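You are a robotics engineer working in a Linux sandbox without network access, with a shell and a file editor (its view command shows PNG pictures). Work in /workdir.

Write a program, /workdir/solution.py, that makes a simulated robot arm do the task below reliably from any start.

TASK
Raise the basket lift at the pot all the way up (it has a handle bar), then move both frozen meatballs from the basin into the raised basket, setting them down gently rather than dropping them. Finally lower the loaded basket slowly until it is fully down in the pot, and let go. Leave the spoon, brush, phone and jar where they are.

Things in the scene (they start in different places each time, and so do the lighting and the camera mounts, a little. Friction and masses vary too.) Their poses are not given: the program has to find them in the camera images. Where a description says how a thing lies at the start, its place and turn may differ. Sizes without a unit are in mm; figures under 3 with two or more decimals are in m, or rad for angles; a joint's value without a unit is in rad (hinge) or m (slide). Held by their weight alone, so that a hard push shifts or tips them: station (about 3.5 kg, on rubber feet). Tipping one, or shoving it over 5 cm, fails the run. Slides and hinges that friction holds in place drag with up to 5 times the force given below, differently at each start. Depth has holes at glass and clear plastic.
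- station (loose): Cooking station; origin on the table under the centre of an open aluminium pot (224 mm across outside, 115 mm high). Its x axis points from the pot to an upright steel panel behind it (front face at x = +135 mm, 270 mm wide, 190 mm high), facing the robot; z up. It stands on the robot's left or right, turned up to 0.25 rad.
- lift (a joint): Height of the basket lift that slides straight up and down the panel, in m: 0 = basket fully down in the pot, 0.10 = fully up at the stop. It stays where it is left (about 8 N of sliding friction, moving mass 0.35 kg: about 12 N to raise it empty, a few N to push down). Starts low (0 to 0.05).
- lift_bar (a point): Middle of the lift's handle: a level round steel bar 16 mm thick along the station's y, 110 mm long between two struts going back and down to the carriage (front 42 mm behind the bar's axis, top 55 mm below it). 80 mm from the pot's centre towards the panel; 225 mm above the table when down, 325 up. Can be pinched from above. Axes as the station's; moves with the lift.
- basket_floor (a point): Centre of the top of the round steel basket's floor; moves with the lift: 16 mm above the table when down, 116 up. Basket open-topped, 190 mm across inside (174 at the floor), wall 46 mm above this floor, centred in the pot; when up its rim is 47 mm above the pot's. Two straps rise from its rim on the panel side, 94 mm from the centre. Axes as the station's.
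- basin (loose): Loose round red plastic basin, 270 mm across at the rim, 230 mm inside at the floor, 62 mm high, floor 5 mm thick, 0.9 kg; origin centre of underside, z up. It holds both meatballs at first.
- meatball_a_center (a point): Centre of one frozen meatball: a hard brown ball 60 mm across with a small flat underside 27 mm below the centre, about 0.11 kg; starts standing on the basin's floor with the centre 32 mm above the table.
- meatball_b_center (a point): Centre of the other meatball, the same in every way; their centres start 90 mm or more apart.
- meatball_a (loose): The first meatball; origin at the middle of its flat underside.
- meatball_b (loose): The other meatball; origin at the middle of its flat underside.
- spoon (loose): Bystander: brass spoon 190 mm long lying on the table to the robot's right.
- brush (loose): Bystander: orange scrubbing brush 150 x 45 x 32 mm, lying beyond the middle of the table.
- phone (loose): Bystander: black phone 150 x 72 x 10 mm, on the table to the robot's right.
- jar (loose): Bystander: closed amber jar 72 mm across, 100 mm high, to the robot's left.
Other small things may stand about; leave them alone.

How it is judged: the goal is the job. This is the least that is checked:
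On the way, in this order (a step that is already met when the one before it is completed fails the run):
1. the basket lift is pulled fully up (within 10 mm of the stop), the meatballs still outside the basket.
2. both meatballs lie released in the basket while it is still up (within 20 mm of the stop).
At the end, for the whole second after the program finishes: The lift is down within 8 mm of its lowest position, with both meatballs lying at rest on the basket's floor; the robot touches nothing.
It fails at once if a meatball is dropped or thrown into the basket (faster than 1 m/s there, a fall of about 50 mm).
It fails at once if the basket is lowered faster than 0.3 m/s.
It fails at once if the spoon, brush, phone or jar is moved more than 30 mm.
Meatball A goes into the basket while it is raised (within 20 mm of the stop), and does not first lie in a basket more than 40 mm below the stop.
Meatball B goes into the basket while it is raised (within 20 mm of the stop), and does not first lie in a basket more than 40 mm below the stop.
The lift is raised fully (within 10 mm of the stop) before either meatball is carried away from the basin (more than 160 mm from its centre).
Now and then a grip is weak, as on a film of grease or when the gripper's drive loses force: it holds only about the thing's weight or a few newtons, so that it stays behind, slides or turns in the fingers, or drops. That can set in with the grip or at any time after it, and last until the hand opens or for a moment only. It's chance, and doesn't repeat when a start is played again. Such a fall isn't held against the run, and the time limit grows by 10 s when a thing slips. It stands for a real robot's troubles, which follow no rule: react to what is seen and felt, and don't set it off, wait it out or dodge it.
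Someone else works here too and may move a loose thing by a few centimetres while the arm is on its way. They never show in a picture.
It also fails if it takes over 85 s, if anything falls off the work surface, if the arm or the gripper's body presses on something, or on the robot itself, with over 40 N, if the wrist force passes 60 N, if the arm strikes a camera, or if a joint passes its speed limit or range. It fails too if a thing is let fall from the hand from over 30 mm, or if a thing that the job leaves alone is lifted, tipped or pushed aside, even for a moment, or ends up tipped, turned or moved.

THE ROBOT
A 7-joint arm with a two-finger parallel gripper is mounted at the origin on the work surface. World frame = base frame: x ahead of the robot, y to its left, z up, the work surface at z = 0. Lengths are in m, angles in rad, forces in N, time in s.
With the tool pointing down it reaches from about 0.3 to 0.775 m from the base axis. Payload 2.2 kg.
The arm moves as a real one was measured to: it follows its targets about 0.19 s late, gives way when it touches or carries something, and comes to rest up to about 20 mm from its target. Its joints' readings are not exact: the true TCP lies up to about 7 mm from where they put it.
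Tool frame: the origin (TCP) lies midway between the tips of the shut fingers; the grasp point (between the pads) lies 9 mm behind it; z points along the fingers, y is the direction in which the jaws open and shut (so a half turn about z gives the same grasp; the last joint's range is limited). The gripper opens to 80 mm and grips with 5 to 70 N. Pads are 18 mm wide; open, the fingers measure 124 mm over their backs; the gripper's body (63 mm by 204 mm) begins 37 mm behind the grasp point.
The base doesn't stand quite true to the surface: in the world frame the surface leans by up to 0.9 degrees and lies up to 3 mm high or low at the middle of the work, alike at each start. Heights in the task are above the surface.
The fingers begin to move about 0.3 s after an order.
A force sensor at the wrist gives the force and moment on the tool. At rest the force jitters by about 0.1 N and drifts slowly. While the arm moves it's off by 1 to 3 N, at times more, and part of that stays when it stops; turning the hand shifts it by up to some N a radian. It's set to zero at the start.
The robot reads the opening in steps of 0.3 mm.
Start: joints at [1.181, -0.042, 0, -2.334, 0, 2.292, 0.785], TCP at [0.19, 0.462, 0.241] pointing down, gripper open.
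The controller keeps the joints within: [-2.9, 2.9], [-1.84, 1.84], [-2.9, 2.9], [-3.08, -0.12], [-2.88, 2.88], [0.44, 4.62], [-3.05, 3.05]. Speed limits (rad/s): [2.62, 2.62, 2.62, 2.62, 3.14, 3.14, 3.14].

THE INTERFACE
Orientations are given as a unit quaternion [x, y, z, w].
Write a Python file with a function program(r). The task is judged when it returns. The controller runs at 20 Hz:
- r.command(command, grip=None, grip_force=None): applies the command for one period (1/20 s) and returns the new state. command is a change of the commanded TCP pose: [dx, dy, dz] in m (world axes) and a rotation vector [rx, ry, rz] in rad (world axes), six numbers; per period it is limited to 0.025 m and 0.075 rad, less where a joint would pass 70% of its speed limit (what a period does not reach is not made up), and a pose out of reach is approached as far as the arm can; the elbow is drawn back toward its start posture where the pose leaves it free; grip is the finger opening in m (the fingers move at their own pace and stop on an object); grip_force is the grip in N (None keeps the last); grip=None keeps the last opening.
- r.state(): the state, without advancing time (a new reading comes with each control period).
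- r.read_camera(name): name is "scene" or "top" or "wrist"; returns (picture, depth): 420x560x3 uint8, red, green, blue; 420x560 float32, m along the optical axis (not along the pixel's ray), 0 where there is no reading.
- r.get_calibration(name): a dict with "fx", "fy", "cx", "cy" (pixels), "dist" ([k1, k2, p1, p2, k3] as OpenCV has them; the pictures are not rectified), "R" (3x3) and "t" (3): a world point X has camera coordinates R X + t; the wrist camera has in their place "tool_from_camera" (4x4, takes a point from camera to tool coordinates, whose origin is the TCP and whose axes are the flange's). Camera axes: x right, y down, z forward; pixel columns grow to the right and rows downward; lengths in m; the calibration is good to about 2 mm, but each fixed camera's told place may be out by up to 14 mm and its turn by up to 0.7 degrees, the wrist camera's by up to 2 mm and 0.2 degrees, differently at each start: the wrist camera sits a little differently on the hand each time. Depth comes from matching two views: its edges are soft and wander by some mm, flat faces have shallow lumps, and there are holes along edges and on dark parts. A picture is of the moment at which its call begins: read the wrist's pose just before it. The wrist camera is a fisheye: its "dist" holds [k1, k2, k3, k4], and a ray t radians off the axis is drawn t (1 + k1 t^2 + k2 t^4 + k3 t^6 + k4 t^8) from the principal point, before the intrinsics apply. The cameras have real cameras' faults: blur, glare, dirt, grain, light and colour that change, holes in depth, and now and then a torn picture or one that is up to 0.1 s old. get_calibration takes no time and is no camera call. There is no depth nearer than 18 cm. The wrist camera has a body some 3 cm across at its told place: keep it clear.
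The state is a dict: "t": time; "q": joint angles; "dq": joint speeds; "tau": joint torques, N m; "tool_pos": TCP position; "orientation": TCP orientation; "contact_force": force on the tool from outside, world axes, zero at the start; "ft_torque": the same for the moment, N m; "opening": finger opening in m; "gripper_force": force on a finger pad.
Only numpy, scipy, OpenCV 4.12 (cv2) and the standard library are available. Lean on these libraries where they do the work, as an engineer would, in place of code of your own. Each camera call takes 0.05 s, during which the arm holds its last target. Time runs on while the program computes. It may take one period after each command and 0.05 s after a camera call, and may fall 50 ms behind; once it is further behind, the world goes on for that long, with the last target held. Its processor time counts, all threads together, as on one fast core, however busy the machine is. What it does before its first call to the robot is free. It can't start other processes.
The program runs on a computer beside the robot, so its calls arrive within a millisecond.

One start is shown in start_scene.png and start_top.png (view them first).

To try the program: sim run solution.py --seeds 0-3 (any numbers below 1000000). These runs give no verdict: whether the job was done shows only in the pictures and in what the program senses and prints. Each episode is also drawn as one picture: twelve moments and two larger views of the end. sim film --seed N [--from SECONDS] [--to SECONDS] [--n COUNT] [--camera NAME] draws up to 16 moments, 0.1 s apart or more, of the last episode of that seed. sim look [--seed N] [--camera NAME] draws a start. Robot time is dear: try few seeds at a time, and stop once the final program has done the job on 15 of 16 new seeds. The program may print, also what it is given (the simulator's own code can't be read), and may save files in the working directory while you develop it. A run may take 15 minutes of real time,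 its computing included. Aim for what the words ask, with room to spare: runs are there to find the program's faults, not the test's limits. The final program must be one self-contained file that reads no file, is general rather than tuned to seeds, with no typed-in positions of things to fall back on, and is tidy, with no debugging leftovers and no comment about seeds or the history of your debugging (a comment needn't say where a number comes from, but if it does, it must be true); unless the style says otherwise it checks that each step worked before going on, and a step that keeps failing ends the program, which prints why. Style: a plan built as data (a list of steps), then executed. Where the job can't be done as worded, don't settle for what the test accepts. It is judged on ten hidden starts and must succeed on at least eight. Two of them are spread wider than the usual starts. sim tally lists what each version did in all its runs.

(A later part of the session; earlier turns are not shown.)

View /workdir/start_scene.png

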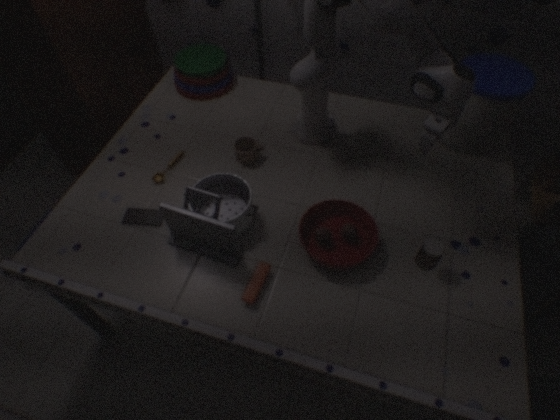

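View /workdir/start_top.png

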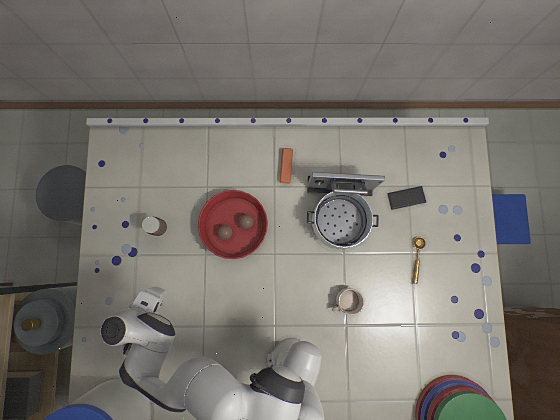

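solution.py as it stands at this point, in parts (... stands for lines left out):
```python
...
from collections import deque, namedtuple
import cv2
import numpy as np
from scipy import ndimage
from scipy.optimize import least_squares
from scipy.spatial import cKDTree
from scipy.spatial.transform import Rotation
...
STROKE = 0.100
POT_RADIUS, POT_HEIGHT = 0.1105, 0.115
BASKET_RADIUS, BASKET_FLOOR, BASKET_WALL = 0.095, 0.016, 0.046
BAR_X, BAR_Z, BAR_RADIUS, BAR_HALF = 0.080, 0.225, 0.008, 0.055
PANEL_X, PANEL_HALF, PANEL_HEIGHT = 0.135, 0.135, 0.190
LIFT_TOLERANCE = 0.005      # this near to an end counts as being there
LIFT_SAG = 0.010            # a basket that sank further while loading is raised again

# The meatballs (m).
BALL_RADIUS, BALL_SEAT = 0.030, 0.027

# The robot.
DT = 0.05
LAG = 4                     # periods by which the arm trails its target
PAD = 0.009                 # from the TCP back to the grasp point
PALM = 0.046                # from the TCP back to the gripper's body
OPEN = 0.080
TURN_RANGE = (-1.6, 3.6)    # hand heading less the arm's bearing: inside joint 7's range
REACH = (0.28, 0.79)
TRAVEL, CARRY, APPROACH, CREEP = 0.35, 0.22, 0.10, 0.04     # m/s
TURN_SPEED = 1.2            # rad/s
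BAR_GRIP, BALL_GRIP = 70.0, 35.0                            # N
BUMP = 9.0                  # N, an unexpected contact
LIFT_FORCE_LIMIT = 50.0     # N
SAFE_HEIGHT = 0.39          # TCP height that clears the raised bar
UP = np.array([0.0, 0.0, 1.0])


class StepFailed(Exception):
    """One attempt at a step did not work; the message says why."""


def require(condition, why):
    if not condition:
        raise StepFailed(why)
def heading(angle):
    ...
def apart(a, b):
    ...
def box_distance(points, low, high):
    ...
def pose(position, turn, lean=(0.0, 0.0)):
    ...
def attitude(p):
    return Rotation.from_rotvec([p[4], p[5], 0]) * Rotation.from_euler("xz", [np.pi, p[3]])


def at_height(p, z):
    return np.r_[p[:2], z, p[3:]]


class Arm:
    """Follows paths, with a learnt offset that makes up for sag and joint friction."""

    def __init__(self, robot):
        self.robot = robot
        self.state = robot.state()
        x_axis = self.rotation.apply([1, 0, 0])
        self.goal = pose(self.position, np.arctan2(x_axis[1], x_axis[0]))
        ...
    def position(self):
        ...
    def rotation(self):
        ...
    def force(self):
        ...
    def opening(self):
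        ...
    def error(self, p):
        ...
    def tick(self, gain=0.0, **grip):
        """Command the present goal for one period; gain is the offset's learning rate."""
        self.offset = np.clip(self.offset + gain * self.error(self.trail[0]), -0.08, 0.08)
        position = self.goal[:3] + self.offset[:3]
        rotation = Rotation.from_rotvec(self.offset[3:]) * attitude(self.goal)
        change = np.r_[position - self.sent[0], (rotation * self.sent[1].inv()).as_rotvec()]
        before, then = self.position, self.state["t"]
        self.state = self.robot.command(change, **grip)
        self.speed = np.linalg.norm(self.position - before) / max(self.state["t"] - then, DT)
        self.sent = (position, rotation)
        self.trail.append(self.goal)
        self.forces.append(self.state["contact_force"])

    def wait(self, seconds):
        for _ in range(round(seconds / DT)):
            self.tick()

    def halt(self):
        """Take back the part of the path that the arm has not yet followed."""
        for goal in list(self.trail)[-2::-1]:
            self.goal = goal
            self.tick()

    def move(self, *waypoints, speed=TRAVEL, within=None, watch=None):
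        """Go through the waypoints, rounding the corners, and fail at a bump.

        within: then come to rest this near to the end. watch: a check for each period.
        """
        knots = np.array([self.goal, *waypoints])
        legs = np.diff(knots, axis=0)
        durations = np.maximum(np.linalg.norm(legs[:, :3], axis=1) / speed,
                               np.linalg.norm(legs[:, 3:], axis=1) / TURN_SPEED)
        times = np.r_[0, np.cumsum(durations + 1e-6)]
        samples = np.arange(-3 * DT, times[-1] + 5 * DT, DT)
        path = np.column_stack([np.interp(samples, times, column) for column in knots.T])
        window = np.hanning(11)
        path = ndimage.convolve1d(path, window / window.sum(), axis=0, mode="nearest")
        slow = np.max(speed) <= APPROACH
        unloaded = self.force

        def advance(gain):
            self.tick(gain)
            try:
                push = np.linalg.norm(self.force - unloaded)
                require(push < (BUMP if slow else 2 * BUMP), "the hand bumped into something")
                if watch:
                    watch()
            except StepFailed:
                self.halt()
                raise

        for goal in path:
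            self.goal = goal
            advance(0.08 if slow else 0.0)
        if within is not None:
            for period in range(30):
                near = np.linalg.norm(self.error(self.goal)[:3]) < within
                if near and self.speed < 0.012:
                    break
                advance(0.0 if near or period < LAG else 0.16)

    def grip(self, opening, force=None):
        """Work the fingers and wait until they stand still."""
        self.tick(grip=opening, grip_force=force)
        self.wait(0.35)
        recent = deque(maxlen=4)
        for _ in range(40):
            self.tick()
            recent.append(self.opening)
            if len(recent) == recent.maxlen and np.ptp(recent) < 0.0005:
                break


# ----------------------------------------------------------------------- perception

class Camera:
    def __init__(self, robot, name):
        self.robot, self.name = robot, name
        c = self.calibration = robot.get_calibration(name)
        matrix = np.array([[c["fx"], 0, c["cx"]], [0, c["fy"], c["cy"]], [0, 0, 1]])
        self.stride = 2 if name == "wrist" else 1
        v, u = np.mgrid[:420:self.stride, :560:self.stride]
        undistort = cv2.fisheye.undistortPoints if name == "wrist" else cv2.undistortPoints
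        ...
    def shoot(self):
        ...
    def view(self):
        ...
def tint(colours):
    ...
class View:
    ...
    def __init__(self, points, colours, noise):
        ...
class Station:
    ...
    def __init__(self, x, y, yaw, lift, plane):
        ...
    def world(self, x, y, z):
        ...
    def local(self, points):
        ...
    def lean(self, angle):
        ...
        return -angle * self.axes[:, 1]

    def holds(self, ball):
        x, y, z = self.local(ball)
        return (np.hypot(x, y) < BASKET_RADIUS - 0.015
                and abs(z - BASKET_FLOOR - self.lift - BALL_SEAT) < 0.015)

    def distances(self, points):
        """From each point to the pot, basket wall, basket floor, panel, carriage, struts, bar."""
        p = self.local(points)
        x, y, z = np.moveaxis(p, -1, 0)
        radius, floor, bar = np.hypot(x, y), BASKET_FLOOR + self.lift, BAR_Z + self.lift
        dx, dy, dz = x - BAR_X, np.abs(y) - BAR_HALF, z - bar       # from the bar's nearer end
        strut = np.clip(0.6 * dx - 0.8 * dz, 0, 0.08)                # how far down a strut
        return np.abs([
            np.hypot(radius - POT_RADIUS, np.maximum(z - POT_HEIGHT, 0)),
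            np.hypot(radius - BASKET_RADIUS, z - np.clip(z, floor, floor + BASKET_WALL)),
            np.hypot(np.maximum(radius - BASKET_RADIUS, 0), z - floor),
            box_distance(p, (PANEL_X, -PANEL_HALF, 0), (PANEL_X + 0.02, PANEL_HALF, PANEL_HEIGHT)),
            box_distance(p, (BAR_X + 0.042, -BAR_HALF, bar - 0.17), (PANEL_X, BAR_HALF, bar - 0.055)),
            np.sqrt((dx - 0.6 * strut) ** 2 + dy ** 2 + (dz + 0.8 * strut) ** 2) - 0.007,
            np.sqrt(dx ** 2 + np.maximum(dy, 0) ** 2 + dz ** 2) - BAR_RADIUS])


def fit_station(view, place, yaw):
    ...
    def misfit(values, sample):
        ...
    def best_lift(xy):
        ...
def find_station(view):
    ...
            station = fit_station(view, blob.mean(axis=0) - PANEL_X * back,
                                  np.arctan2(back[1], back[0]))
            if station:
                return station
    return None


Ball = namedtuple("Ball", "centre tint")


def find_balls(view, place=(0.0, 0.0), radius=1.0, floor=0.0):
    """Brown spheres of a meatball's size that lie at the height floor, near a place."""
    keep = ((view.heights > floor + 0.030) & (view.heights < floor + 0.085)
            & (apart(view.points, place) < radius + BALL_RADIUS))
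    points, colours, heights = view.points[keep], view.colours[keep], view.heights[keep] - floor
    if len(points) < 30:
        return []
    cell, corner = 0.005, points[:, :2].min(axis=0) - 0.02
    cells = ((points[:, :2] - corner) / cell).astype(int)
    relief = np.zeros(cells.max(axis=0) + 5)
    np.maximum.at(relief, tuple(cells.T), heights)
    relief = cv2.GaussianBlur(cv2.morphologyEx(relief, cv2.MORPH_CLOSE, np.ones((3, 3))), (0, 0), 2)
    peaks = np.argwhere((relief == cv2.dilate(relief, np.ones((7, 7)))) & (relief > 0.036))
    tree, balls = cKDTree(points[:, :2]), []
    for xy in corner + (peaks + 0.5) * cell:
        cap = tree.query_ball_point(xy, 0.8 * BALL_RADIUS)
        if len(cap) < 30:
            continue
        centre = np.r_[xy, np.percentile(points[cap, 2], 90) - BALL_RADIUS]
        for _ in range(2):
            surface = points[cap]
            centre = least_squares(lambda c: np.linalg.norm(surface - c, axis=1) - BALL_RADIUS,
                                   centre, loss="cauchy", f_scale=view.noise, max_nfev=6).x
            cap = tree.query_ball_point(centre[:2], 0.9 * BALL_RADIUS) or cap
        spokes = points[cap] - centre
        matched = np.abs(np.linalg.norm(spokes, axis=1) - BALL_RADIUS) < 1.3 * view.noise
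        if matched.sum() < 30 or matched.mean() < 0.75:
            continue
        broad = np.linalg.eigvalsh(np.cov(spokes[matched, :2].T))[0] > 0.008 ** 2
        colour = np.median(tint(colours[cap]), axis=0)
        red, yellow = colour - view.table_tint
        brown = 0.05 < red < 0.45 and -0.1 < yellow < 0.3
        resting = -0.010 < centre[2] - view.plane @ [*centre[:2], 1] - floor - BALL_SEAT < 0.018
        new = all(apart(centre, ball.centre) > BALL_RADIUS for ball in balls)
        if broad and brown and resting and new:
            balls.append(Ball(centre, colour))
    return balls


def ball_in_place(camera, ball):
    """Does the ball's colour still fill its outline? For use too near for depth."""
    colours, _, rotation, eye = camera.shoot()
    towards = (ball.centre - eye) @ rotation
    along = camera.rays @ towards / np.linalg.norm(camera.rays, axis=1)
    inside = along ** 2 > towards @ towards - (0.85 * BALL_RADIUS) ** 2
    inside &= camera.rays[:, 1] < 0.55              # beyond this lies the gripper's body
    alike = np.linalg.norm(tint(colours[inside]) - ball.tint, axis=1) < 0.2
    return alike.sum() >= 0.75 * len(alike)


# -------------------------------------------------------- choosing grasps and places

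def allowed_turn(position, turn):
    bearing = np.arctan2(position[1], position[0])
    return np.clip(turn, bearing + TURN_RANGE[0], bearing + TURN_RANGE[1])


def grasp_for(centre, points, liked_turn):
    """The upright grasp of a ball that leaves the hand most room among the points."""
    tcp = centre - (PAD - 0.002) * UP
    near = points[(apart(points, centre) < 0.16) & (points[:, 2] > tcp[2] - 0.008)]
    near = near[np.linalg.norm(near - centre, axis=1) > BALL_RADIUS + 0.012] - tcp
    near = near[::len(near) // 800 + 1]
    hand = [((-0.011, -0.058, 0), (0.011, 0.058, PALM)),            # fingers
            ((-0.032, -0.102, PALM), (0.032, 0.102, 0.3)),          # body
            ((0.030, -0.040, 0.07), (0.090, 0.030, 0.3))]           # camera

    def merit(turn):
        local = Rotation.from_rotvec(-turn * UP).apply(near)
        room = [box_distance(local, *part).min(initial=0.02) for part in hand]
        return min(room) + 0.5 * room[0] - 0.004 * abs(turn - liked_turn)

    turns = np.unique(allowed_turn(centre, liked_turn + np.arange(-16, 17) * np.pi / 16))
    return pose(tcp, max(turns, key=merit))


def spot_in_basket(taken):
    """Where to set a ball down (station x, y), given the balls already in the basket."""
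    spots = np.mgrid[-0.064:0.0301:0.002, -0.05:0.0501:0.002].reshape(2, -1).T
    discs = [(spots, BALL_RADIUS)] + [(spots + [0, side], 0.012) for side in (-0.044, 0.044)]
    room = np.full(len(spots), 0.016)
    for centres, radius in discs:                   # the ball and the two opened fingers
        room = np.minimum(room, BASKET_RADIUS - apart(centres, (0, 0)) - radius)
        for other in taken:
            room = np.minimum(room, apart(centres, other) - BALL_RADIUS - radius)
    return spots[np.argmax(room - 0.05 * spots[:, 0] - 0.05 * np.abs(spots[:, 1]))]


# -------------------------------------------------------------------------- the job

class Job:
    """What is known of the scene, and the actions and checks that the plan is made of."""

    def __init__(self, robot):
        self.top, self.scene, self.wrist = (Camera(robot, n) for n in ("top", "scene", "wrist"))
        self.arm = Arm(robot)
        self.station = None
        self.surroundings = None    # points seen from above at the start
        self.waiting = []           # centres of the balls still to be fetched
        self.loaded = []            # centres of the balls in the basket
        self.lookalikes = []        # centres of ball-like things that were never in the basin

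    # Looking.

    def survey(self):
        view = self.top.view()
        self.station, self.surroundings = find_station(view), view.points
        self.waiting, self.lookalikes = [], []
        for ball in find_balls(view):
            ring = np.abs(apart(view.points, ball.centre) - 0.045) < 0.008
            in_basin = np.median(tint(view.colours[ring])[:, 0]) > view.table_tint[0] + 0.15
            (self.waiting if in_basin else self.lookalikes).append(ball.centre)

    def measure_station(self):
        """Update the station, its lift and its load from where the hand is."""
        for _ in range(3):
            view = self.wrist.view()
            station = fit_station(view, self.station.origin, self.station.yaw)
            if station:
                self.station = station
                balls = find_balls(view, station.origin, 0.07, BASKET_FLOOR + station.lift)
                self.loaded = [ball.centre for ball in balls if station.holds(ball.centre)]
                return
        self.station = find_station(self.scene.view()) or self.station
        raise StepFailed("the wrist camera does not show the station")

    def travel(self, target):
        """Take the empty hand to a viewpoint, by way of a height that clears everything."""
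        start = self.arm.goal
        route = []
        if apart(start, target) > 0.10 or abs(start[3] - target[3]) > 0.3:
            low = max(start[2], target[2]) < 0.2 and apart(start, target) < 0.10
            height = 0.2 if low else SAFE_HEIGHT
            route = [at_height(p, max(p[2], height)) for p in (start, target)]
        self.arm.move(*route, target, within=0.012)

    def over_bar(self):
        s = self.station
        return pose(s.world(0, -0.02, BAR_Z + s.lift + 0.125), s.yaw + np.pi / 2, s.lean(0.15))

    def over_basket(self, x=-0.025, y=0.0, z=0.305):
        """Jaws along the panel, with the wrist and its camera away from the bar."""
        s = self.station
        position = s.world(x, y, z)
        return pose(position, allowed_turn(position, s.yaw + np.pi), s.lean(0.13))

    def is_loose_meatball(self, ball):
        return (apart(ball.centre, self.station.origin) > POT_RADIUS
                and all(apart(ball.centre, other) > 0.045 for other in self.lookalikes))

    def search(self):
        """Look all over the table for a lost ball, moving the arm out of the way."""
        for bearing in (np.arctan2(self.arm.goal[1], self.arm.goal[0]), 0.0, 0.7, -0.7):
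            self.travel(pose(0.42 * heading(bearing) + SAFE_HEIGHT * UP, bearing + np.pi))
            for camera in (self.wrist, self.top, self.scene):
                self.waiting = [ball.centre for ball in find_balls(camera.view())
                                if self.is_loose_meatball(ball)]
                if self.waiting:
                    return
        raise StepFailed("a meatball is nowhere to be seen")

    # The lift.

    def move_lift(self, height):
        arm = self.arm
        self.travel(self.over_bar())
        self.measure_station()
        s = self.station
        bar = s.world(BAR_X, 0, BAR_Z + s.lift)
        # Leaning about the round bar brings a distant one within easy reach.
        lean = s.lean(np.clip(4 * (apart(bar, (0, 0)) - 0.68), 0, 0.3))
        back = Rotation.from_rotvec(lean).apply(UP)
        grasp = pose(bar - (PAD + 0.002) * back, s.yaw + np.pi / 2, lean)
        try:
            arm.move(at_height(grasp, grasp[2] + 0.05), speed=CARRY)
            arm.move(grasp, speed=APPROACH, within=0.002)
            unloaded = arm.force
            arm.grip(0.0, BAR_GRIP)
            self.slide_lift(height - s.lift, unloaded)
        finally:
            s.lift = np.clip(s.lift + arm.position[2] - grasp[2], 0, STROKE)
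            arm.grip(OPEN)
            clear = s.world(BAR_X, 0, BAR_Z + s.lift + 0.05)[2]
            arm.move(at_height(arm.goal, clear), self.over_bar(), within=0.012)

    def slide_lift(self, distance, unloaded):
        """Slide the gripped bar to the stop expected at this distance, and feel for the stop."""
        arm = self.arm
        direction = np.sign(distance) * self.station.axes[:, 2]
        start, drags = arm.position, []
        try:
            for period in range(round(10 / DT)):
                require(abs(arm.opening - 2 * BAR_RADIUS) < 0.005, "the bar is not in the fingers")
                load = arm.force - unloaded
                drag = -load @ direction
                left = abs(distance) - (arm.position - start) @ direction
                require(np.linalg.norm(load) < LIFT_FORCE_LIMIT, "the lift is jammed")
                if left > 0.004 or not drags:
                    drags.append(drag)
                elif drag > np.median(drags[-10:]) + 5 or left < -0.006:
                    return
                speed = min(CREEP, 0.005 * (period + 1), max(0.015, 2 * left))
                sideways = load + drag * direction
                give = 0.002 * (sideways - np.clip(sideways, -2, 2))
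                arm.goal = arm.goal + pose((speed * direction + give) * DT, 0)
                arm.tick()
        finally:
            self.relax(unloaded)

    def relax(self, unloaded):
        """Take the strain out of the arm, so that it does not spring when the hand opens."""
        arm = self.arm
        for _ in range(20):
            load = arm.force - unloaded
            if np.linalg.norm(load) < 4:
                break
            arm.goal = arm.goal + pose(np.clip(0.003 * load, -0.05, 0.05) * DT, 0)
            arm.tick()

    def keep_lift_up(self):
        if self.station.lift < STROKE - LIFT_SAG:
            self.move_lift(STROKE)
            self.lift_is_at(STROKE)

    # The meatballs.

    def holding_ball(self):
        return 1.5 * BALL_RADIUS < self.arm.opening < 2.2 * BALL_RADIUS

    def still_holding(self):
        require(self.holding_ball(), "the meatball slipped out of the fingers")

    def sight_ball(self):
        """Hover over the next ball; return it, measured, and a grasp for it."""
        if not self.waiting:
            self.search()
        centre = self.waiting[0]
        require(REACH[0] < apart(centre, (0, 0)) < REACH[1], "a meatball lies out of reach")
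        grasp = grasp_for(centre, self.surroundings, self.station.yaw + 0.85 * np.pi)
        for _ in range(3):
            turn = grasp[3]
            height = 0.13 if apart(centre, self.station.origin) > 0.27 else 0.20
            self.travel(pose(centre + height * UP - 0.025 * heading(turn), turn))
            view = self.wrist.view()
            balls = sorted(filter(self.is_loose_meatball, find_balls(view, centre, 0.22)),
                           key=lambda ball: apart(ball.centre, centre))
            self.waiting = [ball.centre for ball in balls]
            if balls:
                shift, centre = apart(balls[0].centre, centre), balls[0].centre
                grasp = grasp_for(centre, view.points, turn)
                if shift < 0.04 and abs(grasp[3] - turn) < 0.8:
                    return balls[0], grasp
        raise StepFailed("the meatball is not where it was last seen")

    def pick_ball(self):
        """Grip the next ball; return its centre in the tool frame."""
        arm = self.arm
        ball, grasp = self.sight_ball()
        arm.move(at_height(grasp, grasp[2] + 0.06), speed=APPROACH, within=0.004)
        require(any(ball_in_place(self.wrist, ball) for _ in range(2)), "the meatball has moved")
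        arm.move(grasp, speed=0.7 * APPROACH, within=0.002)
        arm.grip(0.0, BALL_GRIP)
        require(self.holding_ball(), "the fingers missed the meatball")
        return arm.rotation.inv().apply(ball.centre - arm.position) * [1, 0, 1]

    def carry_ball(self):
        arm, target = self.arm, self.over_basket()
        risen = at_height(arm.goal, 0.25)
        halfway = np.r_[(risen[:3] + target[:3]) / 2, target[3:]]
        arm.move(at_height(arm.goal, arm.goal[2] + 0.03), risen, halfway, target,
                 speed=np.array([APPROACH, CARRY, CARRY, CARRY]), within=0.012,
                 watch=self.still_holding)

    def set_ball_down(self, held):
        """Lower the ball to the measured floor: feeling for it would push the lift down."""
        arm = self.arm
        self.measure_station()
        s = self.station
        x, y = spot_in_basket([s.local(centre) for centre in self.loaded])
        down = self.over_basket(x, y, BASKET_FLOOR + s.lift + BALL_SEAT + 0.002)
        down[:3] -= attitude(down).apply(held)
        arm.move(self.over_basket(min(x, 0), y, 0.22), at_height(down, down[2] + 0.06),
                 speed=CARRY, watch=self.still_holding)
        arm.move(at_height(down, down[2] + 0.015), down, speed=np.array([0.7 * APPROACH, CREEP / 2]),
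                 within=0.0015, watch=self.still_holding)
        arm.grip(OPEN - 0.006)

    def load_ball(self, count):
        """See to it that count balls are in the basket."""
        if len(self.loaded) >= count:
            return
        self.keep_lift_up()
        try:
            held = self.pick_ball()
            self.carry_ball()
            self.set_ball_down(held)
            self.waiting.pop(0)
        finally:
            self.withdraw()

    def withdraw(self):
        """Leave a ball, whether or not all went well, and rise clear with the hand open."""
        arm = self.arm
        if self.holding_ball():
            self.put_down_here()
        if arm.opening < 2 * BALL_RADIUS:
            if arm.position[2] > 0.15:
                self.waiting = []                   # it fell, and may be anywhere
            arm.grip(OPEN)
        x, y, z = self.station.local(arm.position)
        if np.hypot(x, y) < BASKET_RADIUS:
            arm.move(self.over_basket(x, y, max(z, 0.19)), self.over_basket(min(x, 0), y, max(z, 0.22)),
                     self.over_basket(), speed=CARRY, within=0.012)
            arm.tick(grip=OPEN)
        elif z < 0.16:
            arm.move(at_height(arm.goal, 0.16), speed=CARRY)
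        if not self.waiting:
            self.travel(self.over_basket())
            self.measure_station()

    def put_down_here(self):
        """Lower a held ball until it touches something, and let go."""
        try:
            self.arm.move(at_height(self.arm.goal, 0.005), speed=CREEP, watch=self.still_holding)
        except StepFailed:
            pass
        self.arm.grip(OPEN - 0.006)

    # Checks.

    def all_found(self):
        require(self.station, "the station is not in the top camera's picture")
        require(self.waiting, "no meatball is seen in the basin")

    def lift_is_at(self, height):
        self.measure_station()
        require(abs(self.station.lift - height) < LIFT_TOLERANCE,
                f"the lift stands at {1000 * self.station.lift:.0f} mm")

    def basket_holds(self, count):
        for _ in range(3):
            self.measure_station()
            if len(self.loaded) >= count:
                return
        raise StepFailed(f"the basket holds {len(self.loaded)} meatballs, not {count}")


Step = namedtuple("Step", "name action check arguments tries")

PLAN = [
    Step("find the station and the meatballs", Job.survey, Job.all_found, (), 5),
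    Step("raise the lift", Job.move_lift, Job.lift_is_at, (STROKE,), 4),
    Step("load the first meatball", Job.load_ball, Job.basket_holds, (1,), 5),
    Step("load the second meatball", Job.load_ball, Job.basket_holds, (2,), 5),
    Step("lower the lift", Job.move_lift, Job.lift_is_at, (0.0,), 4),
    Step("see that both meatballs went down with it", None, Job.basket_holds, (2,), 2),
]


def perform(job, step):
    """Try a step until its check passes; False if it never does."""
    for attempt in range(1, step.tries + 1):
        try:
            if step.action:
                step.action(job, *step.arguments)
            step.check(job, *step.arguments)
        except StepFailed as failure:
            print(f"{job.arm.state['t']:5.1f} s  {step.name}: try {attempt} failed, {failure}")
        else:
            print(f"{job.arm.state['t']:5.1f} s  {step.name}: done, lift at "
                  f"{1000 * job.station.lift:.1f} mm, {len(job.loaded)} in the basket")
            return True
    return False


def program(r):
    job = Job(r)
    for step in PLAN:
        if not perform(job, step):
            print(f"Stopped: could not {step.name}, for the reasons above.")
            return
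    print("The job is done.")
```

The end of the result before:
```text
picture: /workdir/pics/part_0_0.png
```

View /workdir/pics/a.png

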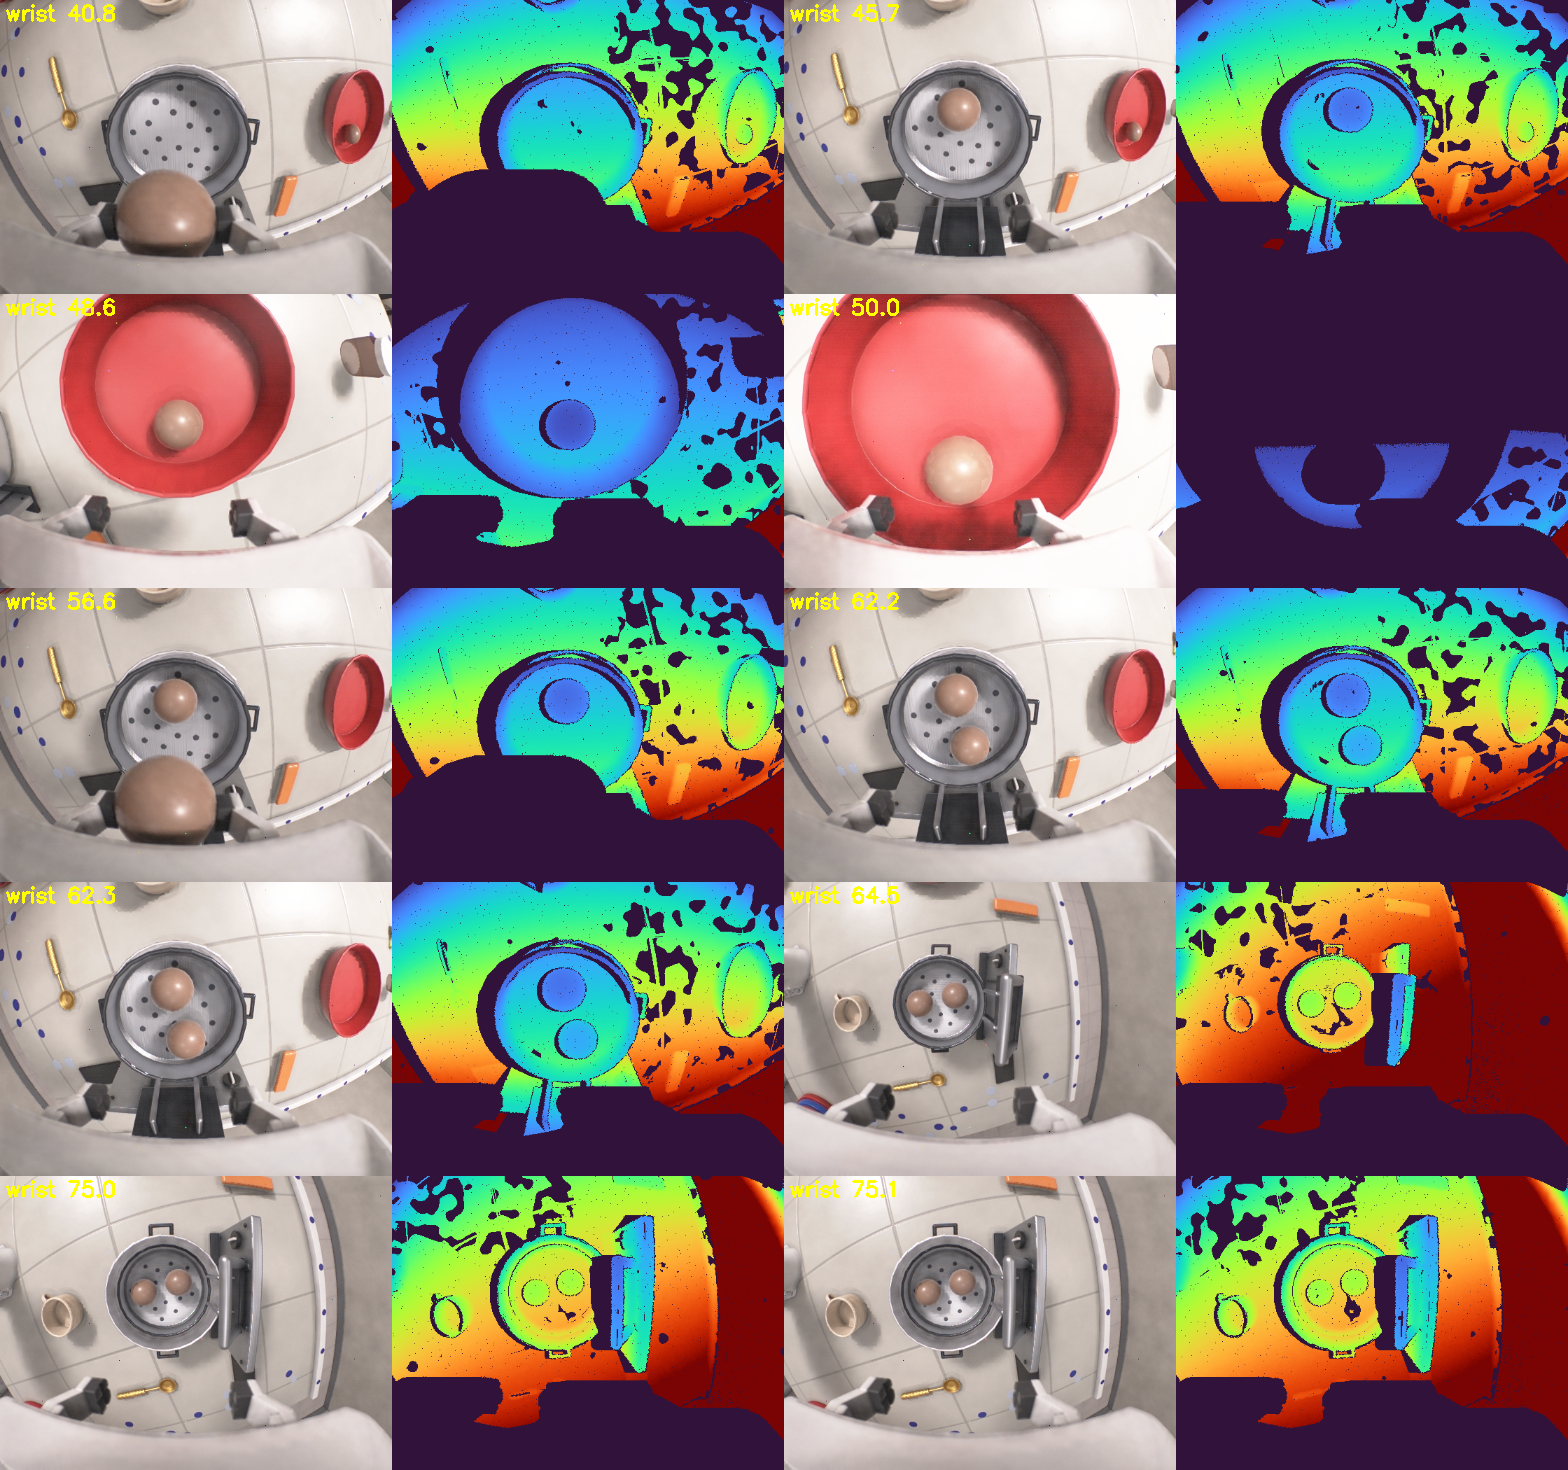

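```bash
cd /workdir; python3 - <<'E'
s=open('solution.py').read()
def between(a,b,new):
    global s
    i=s.index(a); j=s.index(b,i); s=s[:i]+new+s[j:]
def rep(a,b):
    global s
    assert s.count(a)==1,a; s=s.replace(a,b)
between('OPEN = 0.080','class StepFailed','''HAND = [((-0.011, -0.056, -PALM), (0.011, 0.056, 0)),           # tool-frame boxes: fingers,
        ((-0.032, -0.102, -0.12), (0.032, 0.102, -PALM)),       # body,
        ((0.030, -0.020, -0.12), (0.090, 0.040, -0.07)),        # camera,
        ((-0.048, -0.048, -0.30), (0.080, 0.048, -0.11))]       # wrist
OPEN, BASKET_OPEN, BAR_OPEN = 0.080, 0.074, 0.050
TURN_RANGE = (-1.6, 3.6)    # hand heading less the arm's bearing: inside joint 7's range
REACH = (0.27, 0.80)
TRAVEL, CARRY, APPROACH, SLIDE, CREEP = 0.38, 0.24, 0.10, 0.05, 0.02    # m/s
TURN_SPEED = 1.3            # rad/s
BAR_GRIP, BALL_GRIP = 70.0, 35.0                                        # N
BUMP = 8.0                  # N, an unexpected contact
LIFT_FORCE_LIMIT = 50.0     # N
SAFE_HEIGHT = 0.39          # TCP height that clears the raised bar
UP = np.array([0.0, 0.0, 1.0])


''')
rep('''class Arm:
''','''def backed_off(p, distance):
    """The pose p drawn back along its fingers."""
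    return np.r_[p[:3] - distance * attitude(p).apply(UP), p[3:]]


def room_for_hand(p, points):
    """The distance from each part of the hand at pose p to the nearest of the points."""
    local = (points - p[:3]) @ attitude(p).as_matrix()
    return np.array([box_distance(local, *part).min(initial=1.0) for part in HAND])


class Arm:
''')
rep('''        """Command the present goal for one period; gain is the offset's learning rate."""''','''        """Command the present goal for one period; gain is the rate of learning the offset."""''')
between('    def halt(self):','# ------','''    def halt(self):
        """Take back the part of the path that the arm has not yet followed."""
        for goal in list(self.trail)[-2::-1]:
            self.goal = goal
            self.tick()

    def move(self, *waypoints, speed=TRAVEL, within=None, watch=None):
        """Go through the waypoints, rounding the corners, and fail at a bump.

        speed: one for all legs, or one for each. within: come to rest this near to the end.
        watch: called each period; it may fail, or return True to end the move early.
        """
        knots = np.array([self.goal, *waypoints])
        legs = np.diff(knots, axis=0)
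        durations = np.maximum(np.linalg.norm(legs[:, :3], axis=1) / np.asarray(speed),
                               np.linalg.norm(legs[:, 3:], axis=1) / TURN_SPEED)
        times = np.r_[0, np.cumsum(durations + 1e-6)]
        samples = np.arange(-3 * DT, times[-1] + 4 * DT, DT)
        path = np.column_stack([np.interp(samples, times, column) for column in knots.T])
        window = np.hanning(9)
        path = ndimage.convolve1d(path, window / window.sum(), axis=0, mode="nearest")[1:]
        unloaded = self.force
        for period in range(len(path) + (0 if within is None else 24)):
            self.goal = path[min(period, len(path) - 1)]
            step = self.goal - self.trail[1]
            slow = np.linalg.norm(step[:3]) < 1.05 * APPROACH * LAG * DT and abs(step[3]) < 0.1
            gain = 0.08 * slow
            if period >= len(path):
                near = np.linalg.norm(self.error(self.goal)[:3]) < within
                if near and self.speed < 0.015:
                    return
                gain = np.repeat([0.0 if near else 0.14, 0.0], 3)
            self.tick(gain)
            try:
                push = np.linalg.norm(self.force - unloaded)
                require(push < (BUMP if slow else 1.6 * BUMP), "the hand bumped into something")
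                if watch and watch():
                    return self.halt()
            except StepFailed:
                self.halt()
                raise

    def close(self, force):
        """Shut the fingers, letting the hand yield sideways to centre on what they meet."""
        unloaded, pressing = self.force, 0
        for _ in range(36):
            load = (self.force - unloaded) * [1, 1, 0]
            self.goal = self.goal + pose(0.006 * DT * (load - np.clip(load, -2, 2)), 0)
            self.tick(grip=0.0, grip_force=force)
            pressing += self.state["gripper_force"] > 1 or self.opening < 0.002
            if pressing > 4:
                break

    def open(self, opening):
        for _ in range(36):
            self.tick(grip=opening)
            if self.opening > opening - 0.006:
                break


''')
rep('''Ball = namedtuple("Ball", "centre tint")''','''Ball = namedtuple("Ball", "centre tint floor_tint")''')
rep('''            balls.append(Ball(centre, colour))''','''            around = np.abs(apart(view.points, centre) - 0.045) < 0.008
            floor_tint = np.median(tint(view.colours[around]), axis=0) if around.any() else colour
            balls.append(Ball(centre, colour, floor_tint))''')
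between('    alike = np.linalg.norm(tint','# ------','''    seen = tint(colours[inside])
    alike = (np.linalg.norm(seen - ball.tint, axis=1)
             <= np.linalg.norm(seen - ball.floor_tint, axis=1))
    return alike.sum() >= 0.8 * len(alike)


def obstacles_near(view, centre):
    """Points around a ball, with the unseen parts of the basin's wall filled in."""
    near = (apart(view.points, centre) < 0.26) & (view.heights > 0.015)
    points, heights = view.points[near], view.heights[near]
    red = tint(view.colours[near])[:, 0] > view.table_tint[0] + 0.4
    wall, wall_heights = points[red], heights[red]
    if len(wall) > 200:
        skip = len(wall) // 300 + 1
        radii = np.interp(wall_heights[::skip], *BASIN_WALL)
        fit = least_squares(lambda c: apart(wall[::skip], c) - radii, wall[:, :2].mean(axis=0),
                            loss="cauchy", f_scale=0.004, max_nfev=15)
        if np.median(np.abs(fit.fun)) < 0.005:
            middle = np.r_[fit.x, view.plane @ [*fit.x, 1]]
            circle = np.array([heading(angle) for angle in np.linspace(0, 2 * np.pi, 120)])
            rings = [middle + np.interp(h, *BASIN_WALL) * circle + h * UP
                     for h in np.linspace(0.025, BASIN_WALL[0][1], 3)]
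            points = np.vstack([points[np.abs(apart(points, middle) - 0.127) > 0.014], *rings])
    points = points[(apart(points, centre) > BALL_RADIUS + 0.008) & (apart(points, centre) < 0.17)]
    return points[np.unique((points / 0.006).round(), axis=0, return_index=True)[1]]


''')
rep('''# The meatballs (m).
BALL_RADIUS, BALL_SEAT = 0.030, 0.027
''','''# The meatballs and their basin (m).
BALL_RADIUS, BALL_SEAT = 0.030, 0.027
BASIN_WALL = ((0.005, 0.062), (0.115, 0.132))       # heights, and the inner radii there
''')
rep('''    def distances(self, points):''','''    def outline(self):
        """World points along the bar, the tops of carriage and panel, and the upper rim."""
        bar = BAR_Z + self.lift
        rim = max(POT_HEIGHT, BASKET_FLOOR + self.lift + 2 * BALL_RADIUS)
        edges = [(x, half * t, z) for t in np.linspace(-1, 1, 11) for x, half, z in (
            (BAR_X, 0.063, bar + BAR_RADIUS), (PANEL_X, 0.063, bar - 0.055),
            (PANEL_X, PANEL_HALF, PANEL_HEIGHT))]
        edges += [POT_RADIUS * heading(a) + rim * UP for a in np.linspace(0, 2 * np.pi, 30)]
        return self.origin + np.array(edges) @ self.axes.T

    def distances(self, points):''')
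between('def grasp_for','def spot_in','''def grasp_for(centre, obstacles, liked_turn):
    """The grasp of a ball that leaves the hand most room: upright, unless that is blocked."""
    def merit(grasp):
        room = room_for_hand(grasp, obstacles)
        return min(room.min(), 0.01) + 0.5 * min(room[0], 0.02) - 0.004 * abs(grasp[3] - liked_turn)

    def best(leans, count):
        turns = np.unique(allowed_turn(centre, liked_turn + np.linspace(-np.pi, np.pi, count)))
        return max((backed_off(pose(centre, turn, lean * heading(turn + np.pi / 2)), 0.002 - PAD)
                    for turn in turns for lean in leans), key=merit)

    grasp = best([0.0], 33)
    if room_for_hand(grasp, obstacles).min() < 0.003:
        grasp = max(grasp, best([-0.4, 0.4], 25), key=merit)
    return grasp


''')
between('class Job:','def perform','''class Job:
    """What is known of the scene, and the actions and checks that the plan is made of."""

    def __init__(self, robot):
        self.top, self.scene, self.wrist = (Camera(robot, n) for n in ("top", "scene", "wrist"))
        self.arm = Arm(robot)
        self.station = None
        self.waiting = []           # the balls still to be fetched
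        self.waiting_view = None    # the view in which they were last seen
        self.doubted = None         # centre of a ball that seemed to move as the hand came near
        self.held = None            # centre of the ball in the fingers, in the tool frame
        self.loaded = []            # centres of the balls in the basket
        self.clutter = None         # places outside the basin where other things stood at first

    # Looking.

    def survey(self):
        view = self.waiting_view = self.top.view()
        self.station = find_station(view) or find_station(self.scene.view())
        self.waiting = [ball for ball in find_balls(view) if ball.floor_tint[0] > ball.tint[0] + 0.1]
        require(self.waiting, "no meatball is seen in the basin")
        red = tint(view.colours)[:, 0] > view.table_tint[0] + 0.25
        red &= apart(view.points, self.waiting[0].centre) < 0.22
        basin = np.median(view.points[red], axis=0)
        self.clutter = view.points[(np.abs(view.heights - 0.06) < 0.025)
                                   & (apart(view.points, basin) > 0.16)]

    def measure_station(self):
        """Update the station, its lift and its load from where the hand is."""
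        for _ in range(3):
            view = self.wrist.view()
            station = fit_station(view, self.station.origin, self.station.yaw)
            if station:
                self.station = station
                balls = find_balls(view, station.origin, 0.07, BASKET_FLOOR + station.lift)
                self.loaded = [ball.centre for ball in balls if station.holds(ball.centre)]
                return
        self.station = find_station(self.scene.view()) or self.station
        raise StepFailed("the wrist camera does not show the station")

    def note_waiting(self, view, place, radius):
        """Note the meatballs that the view shows outside the pot, the nearest to place first."""
        balls = [ball for ball in find_balls(view, place, radius)
                 if apart(ball.centre, self.station.origin) > POT_RADIUS + 0.02
                 and np.sum(apart(self.clutter, ball.centre) < 0.02) < 20]
        self.waiting = sorted(balls, key=lambda ball: apart(ball.centre, place))
        self.waiting_view = view

    def search(self):
        """Look all over the table for a ball, if need be moving the arm out of the way."""
        for bearing in (None, 0.0, 0.7, -0.7):
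            if bearing is not None:
                self.travel(pose(0.40 * heading(bearing) + SAFE_HEIGHT * UP, bearing + np.pi))
            for camera in (self.wrist, self.top, self.scene):
                self.note_waiting(camera.view(), self.station.origin, 2.0)
                if self.waiting:
                    return
        raise StepFailed("a meatball is nowhere to be seen")

    def look_into_basket(self, count):
        if len(self.loaded) < count:
            self.travel(self.over_basket())

    # Getting about.

    def bar_lean(self):
        """Leaning about the round bar brings a distant one within easy reach."""
        s = self.station
        return s.lean(np.clip(4 * (apart(s.world(BAR_X, 0, 0), (0, 0)) - 0.67), 0, 0.35))

    def over_bar(self):
        s = self.station
        return pose(s.world(0, -0.02, BAR_Z + s.lift + 0.125), s.yaw + np.pi / 2, self.bar_lean())

    def over_basket(self, x=-0.025, y=0.0, z=0.30):
        """Jaws along the panel, with the wrist and its camera away from the bar."""
        s = self.station
        position = s.world(x, y, z)
        return pose(position, allowed_turn(position, s.yaw + np.pi), s.lean(0.13))

    def route(self, start, target, margin):
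        """Waypoints to the target: the most direct way that keeps off the station."""
        outline = self.station.outline()
        top = max(start[2], target[2], 0.25)
        halfway = at_height((start + target) / 2, top)
        for waypoints in ([target], [halfway, target],
                          [halfway - pose(0.06 * self.station.axes[:, 0], 0), target],
                          [at_height(start, top), at_height(target, top), target]):
            along = np.linspace([start, *waypoints[:-1]], waypoints, 12).reshape(-1, 6)
            if all(room_for_hand(p, outline).min() > margin for p in along):
                return waypoints
        return [at_height(p, max(p[2], SAFE_HEIGHT)) for p in (start, target)] + [target]

    def travel(self, target):
        """Take the empty hand to a viewpoint."""
        if np.abs(target - self.arm.goal).max() > 0.01:
            self.arm.move(*self.route(self.arm.goal, target, 0.04), within=0.012)

    # The lift.

    def move_lift(self, height):
        arm = self.arm
        arm.tick(grip=BAR_OPEN)
        self.travel(self.over_bar())
        self.measure_station()
        s = self.station
        bar = pose(s.world(BAR_X, 0, BAR_Z + s.lift), s.yaw + np.pi / 2, self.bar_lean())
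        grasp = backed_off(bar, -PAD - 0.001)
        try:
            arm.move(backed_off(grasp, 0.055), grasp, speed=[CARRY, 0.8 * APPROACH], within=0.002)
            self.slide_lift(height - s.lift)
        finally:
            arm.open(BAR_OPEN)
            clear = s.world(BAR_X, 0, BAR_Z + s.lift + 0.05)[2]
            arm.move(backed_off(arm.goal, max(clear - arm.goal[2], 0)), self.over_bar(), within=0.012)

    def slide_lift(self, distance):
        """Grip the bar, slide it to the stop expected at this distance, and feel for the stop."""
        arm, s = self.arm, self.station
        direction = np.sign(distance) * s.axes[:, 2]
        unloaded = arm.force
        arm.close(BAR_GRIP)
        start, drags = arm.position, []
        try:
            for _ in range(round(10 / DT)):
                require(abs(arm.opening - 2 * BAR_RADIUS) < 0.005 and arm.speed < 3 * SLIDE,
                        "the bar is not fast in the fingers")
                require(arm.state["gripper_force"] > BAR_GRIP / 2, "the grip on the bar is weak")
                load = arm.force - unloaded
                require(np.linalg.norm(load) < LIFT_FORCE_LIMIT, "the lift is jammed")
                drag = -load @ direction
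                gone = (arm.position - start) @ direction
                left = abs(distance) - gone
                if left > 0.004 or not drags:
                    drags.append(drag)
                elif drag > np.median(drags[-8:]) + 4 or left < -0.006:
                    return
                # The arm is springy: the pull has to build up before the lift starts to move.
                speed = 1.5 * SLIDE if gone < 0.001 else np.clip(3 * left, CREEP, SLIDE)
                sideways = load + drag * direction
                give = 0.002 * (sideways - np.clip(sideways, -2, 2))
                arm.goal = arm.goal + pose((speed * direction + give) * DT, 0)
                arm.tick()
        finally:
            # Take the strain out of the arm, so that it does not spring when the hand opens.
            strain = np.r_[arm.goal[:3] - arm.position, 0, 0, 0]
            periods = int(np.linalg.norm(strain) / 0.015) + 1
            for _ in range(periods):
                arm.goal = arm.goal - strain / periods
                arm.tick()
            s.lift = np.clip(s.lift + arm.position[2] - start[2], 0, STROKE)

    def keep_lift_up(self):
        if self.station.lift < STROKE - LIFT_SAG:
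            self.move_lift(STROKE)
            self.lift_is_at(STROKE)

    # The meatballs.

    def holding_ball(self):
        return 1.6 * BALL_RADIUS < self.arm.opening < 2.1 * BALL_RADIUS

    def still_holding(self):
        require(self.holding_ball(), "the meatball slipped out of the fingers")

    def next_grasp(self, liked_turn):
        centre = self.waiting[0].centre
        require(REACH[0] < apart(centre, (0, 0)) < REACH[1], "a meatball lies out of reach")
        return grasp_for(centre, obstacles_near(self.waiting_view, centre), liked_turn)

    def sight_ball(self):
        """Hover over the next ball; return it, seen at rest, and a grasp for it."""
        for _ in range(4):
            if not self.waiting:
                self.search()
            centre = self.waiting[0].centre
            turn = self.next_grasp(np.clip(self.arm.goal[3], self.station.yaw + 2.0, None))[3]
            height = 0.15 if apart(centre, self.station.origin) > 0.27 else 0.22
            self.travel(pose(centre + height * UP - 0.02 * heading(turn), turn))
            last = None
            for _ in range(12):
                self.note_waiting(self.wrist.view(), centre, 0.22)
                if not self.waiting:
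                    break
                ball = self.waiting[0]
                if last and apart(ball.centre, last.centre) < 0.0015:
                    if apart(ball.centre, centre) < 0.06:
                        return ball, self.next_grasp(turn)
                    break
                last = ball
                self.arm.wait(0.1)
        raise StepFailed("no meatball lies still where one was seen")

    def pick_ball(self):
        arm = self.arm
        arm.tick(grip=OPEN)
        ball, grasp = self.sight_ball()
        arm.move(backed_off(grasp, 0.10), backed_off(grasp, 0.06), speed=[CARRY, APPROACH],
                 within=0.005)
        # Colour is the only sign at this range; once depth has proved it wrong, it is ignored.
        if self.doubted is None or apart(self.doubted, ball.centre) > 0.005:
            if not any(ball_in_place(self.wrist, ball) for _ in range(2)):
                self.doubted = ball.centre
                raise StepFailed("the meatball seems to have moved")
        arm.move(grasp, speed=0.7 * APPROACH, within=0.0025)
        arm.close(BALL_GRIP)
        if self.holding_ball() and arm.state["gripper_force"] < 0.7 * BALL_GRIP:
            print("The grip on the meatball is weak: gripping it again.")
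            arm.open(BASKET_OPEN)
            arm.close(BALL_GRIP)
        require(self.holding_ball(), "the fingers missed the meatball")
        self.held = arm.rotation.inv().apply(ball.centre - arm.position) * [1, 0, 1]

    def way_out(self):
        """Waypoints that take the hand up from a ball in the basket or elsewhere."""
        x, y, z = self.station.local(self.arm.goal[:3])
        if np.hypot(x, y) < BASKET_RADIUS:
            return [self.over_basket(x, y, max(z, 0.19)),
                    self.over_basket(min(x, 0), y, max(z, 0.22)), self.over_basket()]
        return [backed_off(self.arm.goal, max(0.18 - z, 0))]

    def carry_ball(self):
        waypoints = self.way_out()
        waypoints += self.route(waypoints[-1], self.over_basket(), 0.055)
        self.arm.move(*waypoints, speed=CARRY, within=0.012, watch=self.still_holding)

    def set_ball_down(self):
        """Lower the ball to the measured floor, or to a first touch: the lift yields to a push."""
        arm = self.arm
        self.measure_station()
        s = self.station
        x, y = spot_in_basket([s.local(centre) for centre in self.loaded])
        down = self.over_basket(x, y, BASKET_FLOOR + s.lift + BALL_SEAT + 0.0005)
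        down[:3] -= attitude(down).apply(self.held)
        carrying = arm.force

        def touched():
            self.still_holding()
            return arm.position[2] < down[2] + 0.012 and arm.force[2] > carrying[2] + 2.5

        arm.move(self.over_basket(min(x, 0), y, 0.22), at_height(down, down[2] + 0.06),
                 at_height(down, down[2] + 0.012), down, within=0.0015, watch=touched,
                 speed=[CARRY, APPROACH, 0.8 * APPROACH, CREEP])
        arm.open(BASKET_OPEN)
        self.held = None
        self.waiting = self.waiting[1:]

    def load_ball(self, count):
        """See to it that count balls are in the basket."""
        if len(self.loaded) >= count and self.held is None:
            return
        try:
            if self.held is None:
                self.keep_lift_up()
                self.pick_ball()
            self.carry_ball()
            self.set_ball_down()
        finally:
            if not self.holding_ball():
                self.withdraw()

    def withdraw(self):
        """Open the empty hand and rise clear. A ball lost on the way may be anywhere."""
        arm = self.arm
        lost = self.held is not None and arm.position[2] > 0.14
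        self.held = None
        arm.open(BASKET_OPEN)
        arm.move(*self.way_out(), speed=CARRY, within=0.012)
        if lost:
            self.waiting = []
            if apart(arm.position, self.station.origin) < 0.2:
                self.travel(self.over_basket())
                self.measure_station()

    # Checks.

    def station_found(self):
        require(self.station, "neither fixed camera shows the station")

    def lift_is_at(self, height):
        self.measure_station()
        require(abs(self.station.lift - height) < LIFT_TOLERANCE,
                f"the lift stands at {1000 * self.station.lift:.0f} mm")

    def basket_holds(self, count):
        for _ in range(3):
            self.measure_station()
            if len(self.loaded) >= count:
                return
        raise StepFailed(f"the basket holds {len(self.loaded)} meatballs, not {count}")


Step = namedtuple("Step", "name action check arguments tries")

PLAN = [
    Step("find the station and the meatballs", Job.survey, Job.station_found, (), 8),
    Step("raise the lift", Job.move_lift, Job.lift_is_at, (STROKE,), 4),
    Step("load the first meatball", Job.load_ball, Job.basket_holds, (1,), 5),
    Step("load the second meatball", Job.load_ball, Job.basket_holds, (2,), 5),
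    Step("lower the lift", Job.move_lift, Job.lift_is_at, (0.0,), 4),
    Step("see both meatballs in the lowered basket", Job.look_into_basket, Job.basket_holds, (2,), 2),
]


''')
open('solution.py','w').write(s)
w=open('wrap.txt').read()
w=w.replace("print('tag',tag)","""
    fz=[l[0]['contact_force'][2] for l in R.log]
    print('tag',tag,'fz %.0f %.0f'%(min(fz),max(fz)),'q7 %.2f q4 %.2f'%(min(l[0]['q'][6] for l in R.log),max(l[0]['q'][3] for l in R.log)))
    if _ST: print('station',np.round(_ST[0],3),'spread mm/mrad',(np.ptp(_ST,axis=0)*1e3).round(),'end',((np.array(_ST[-1])-_ST[0])*1e3).round())""")
w=w.replace("def _hook","""_ST=[]
_ms=Job.measure_station
def _m(s):
    _ms(s); _ST.append([*s.station.origin[:2],s.station.yaw])
Job.measure_station=_m
def _hook""")
open('wrap.txt','w').write(w)
E
cat solution.py wrap.txt > dev.py; sim run dev.py --seeds 1-4
```

```text
seed 1: ran (47.88 s, 0.23 s of it while the program computed)
  peaks (forces smoothed over 0.04 s; joint_speed as a share of its limit): {'wrist_N': 18.17, 'joint_speed': 0.4}
  printed:
      0.1 s  find the station and the meatballs: done, lift at 19.8 mm, 0 in the basket
     10.4 s  raise the lift: done, lift at 100.7 mm, 0 in the basket
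     22.9 s  load the first meatball: done, lift at 100.7 mm, 1 in the basket
     36.4 s  load the second meatball: done, lift at 100.6 mm, 2 in the basket
     46.4 s  lower the lift: done, lift at 0.5 mm, 2 in the basket
     46.4 s  see both meatballs in the lowered basket: done, lift at 0.4 mm, 2 in the basket
    The job is done.
    tag 747144 fz -20 11 q7 -2.84 q4 -1.52
    station [0.582 0.212 0.238] spread mm/mrad [3. 4. 6.] end [-0. -0. -0.]
seed 2: ran (53.79 s, 0.24 s of it while the program computed)
  peaks (forces smoothed over 0.04 s; joint_speed as a share of its limit): {'wrist_N': 22.44, 'joint_speed': 0.42}; upsets: ['station was moved 19 mm at 22.5 s']
  printed:
      0.1 s  find the station and the meatballs: done, lift at 34.0 mm, 0 in the basket
     11.2 s  raise the lift: done, lift at 100.9 mm, 0 in the basket
     26.6 s  load the first meatball: done, lift at 100.7 mm, 1 in the basket
     42.0 s  load the second meatball: done, lift at 100.8 mm, 2 in the basket
     52.3 s  lower the lift: done, lift at 0.6 mm, 2 in the basket
     52.3 s  see both meatballs in the lowered basket: done, lift at 0.7 mm, 2 in the basket
    The job is done.
    tag 284902 fz -22 13 q7 -2.88 q4 -1.51
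    station [ 0.499 -0.309 -0.194] spread mm/mrad [20. 15.  7.] end [17. -8. -1.]
seed 3: ran (54.89 s, 0.24 s of it while the program computed)
  peaks (forces smoothed over 0.04 s; joint_speed as a share of its limit): {'wrist_N': 19.52, 'joint_speed': 0.39}; upsets: ['station was moved 25 mm at 3.3 s']
  printed:
      0.1 s  find the station and the meatballs: done, lift at 33.4 mm, 0 in the basket
      7.8 s  raise the lift: try 1 failed, the grip on the bar is weak
     14.9 s  raise the lift: done, lift at 100.4 mm, 0 in the basket
     28.8 s  load the first meatball: done, lift at 100.4 mm, 1 in the basket
     43.1 s  load the second meatball: done, lift at 100.4 mm, 2 in the basket
     53.4 s  lower the lift: done, lift at 0.5 mm, 2 in the basket
     53.4 s  see both meatballs in the lowered basket: done, lift at 0.5 mm, 2 in the basket
    The job is done.
    tag 425339 fz -28 12 q7 -2.86 q4 -1.49
    station [0.56  0.194 0.053] spread mm/mrad [13. 24.  3.] end [-13.  24.  -2.]
seed 4: ran (49.41 s, 0.26 s of it while the program computed)
  peaks (forces smoothed over 0.04 s; joint_speed as a share of its limit): {'wrist_N': 21.83, 'joint_speed': 0.41}
  printed:
      0.1 s  find the station and the meatballs: done, lift at 46.5 mm, 0 in the basket
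     10.7 s  raise the lift: done, lift at 100.2 mm, 0 in the basket
     23.9 s  load the first meatball: done, lift at 100.3 mm, 1 in the basket
     38.6 s  load the second meatball: done, lift at 100.3 mm, 2 in the basket
     47.9 s  lower the lift: done, lift at 0.4 mm, 2 in the basket
     47.9 s  see both meatballs in the lowered basket: done, lift at 0.4 mm, 2 in the basket
    The job is done.
    tag 555945 fz -21 26 q7 -2.74 q4 -1.80
    station [ 0.474 -0.23  -0.195] spread mm/mrad [2. 4. 4.] end [-0.  2. -2.]
seed 1 drawn, picture: /workdir/pics/film_11_1.png
seed 2 drawn, picture: /workdir/pics/film_11_2.png
seed 3 drawn, picture: /workdir/pics/film_11_3.png
seed 4 drawn, picture: /workdir/pics/film_11_4.png
4 run
```

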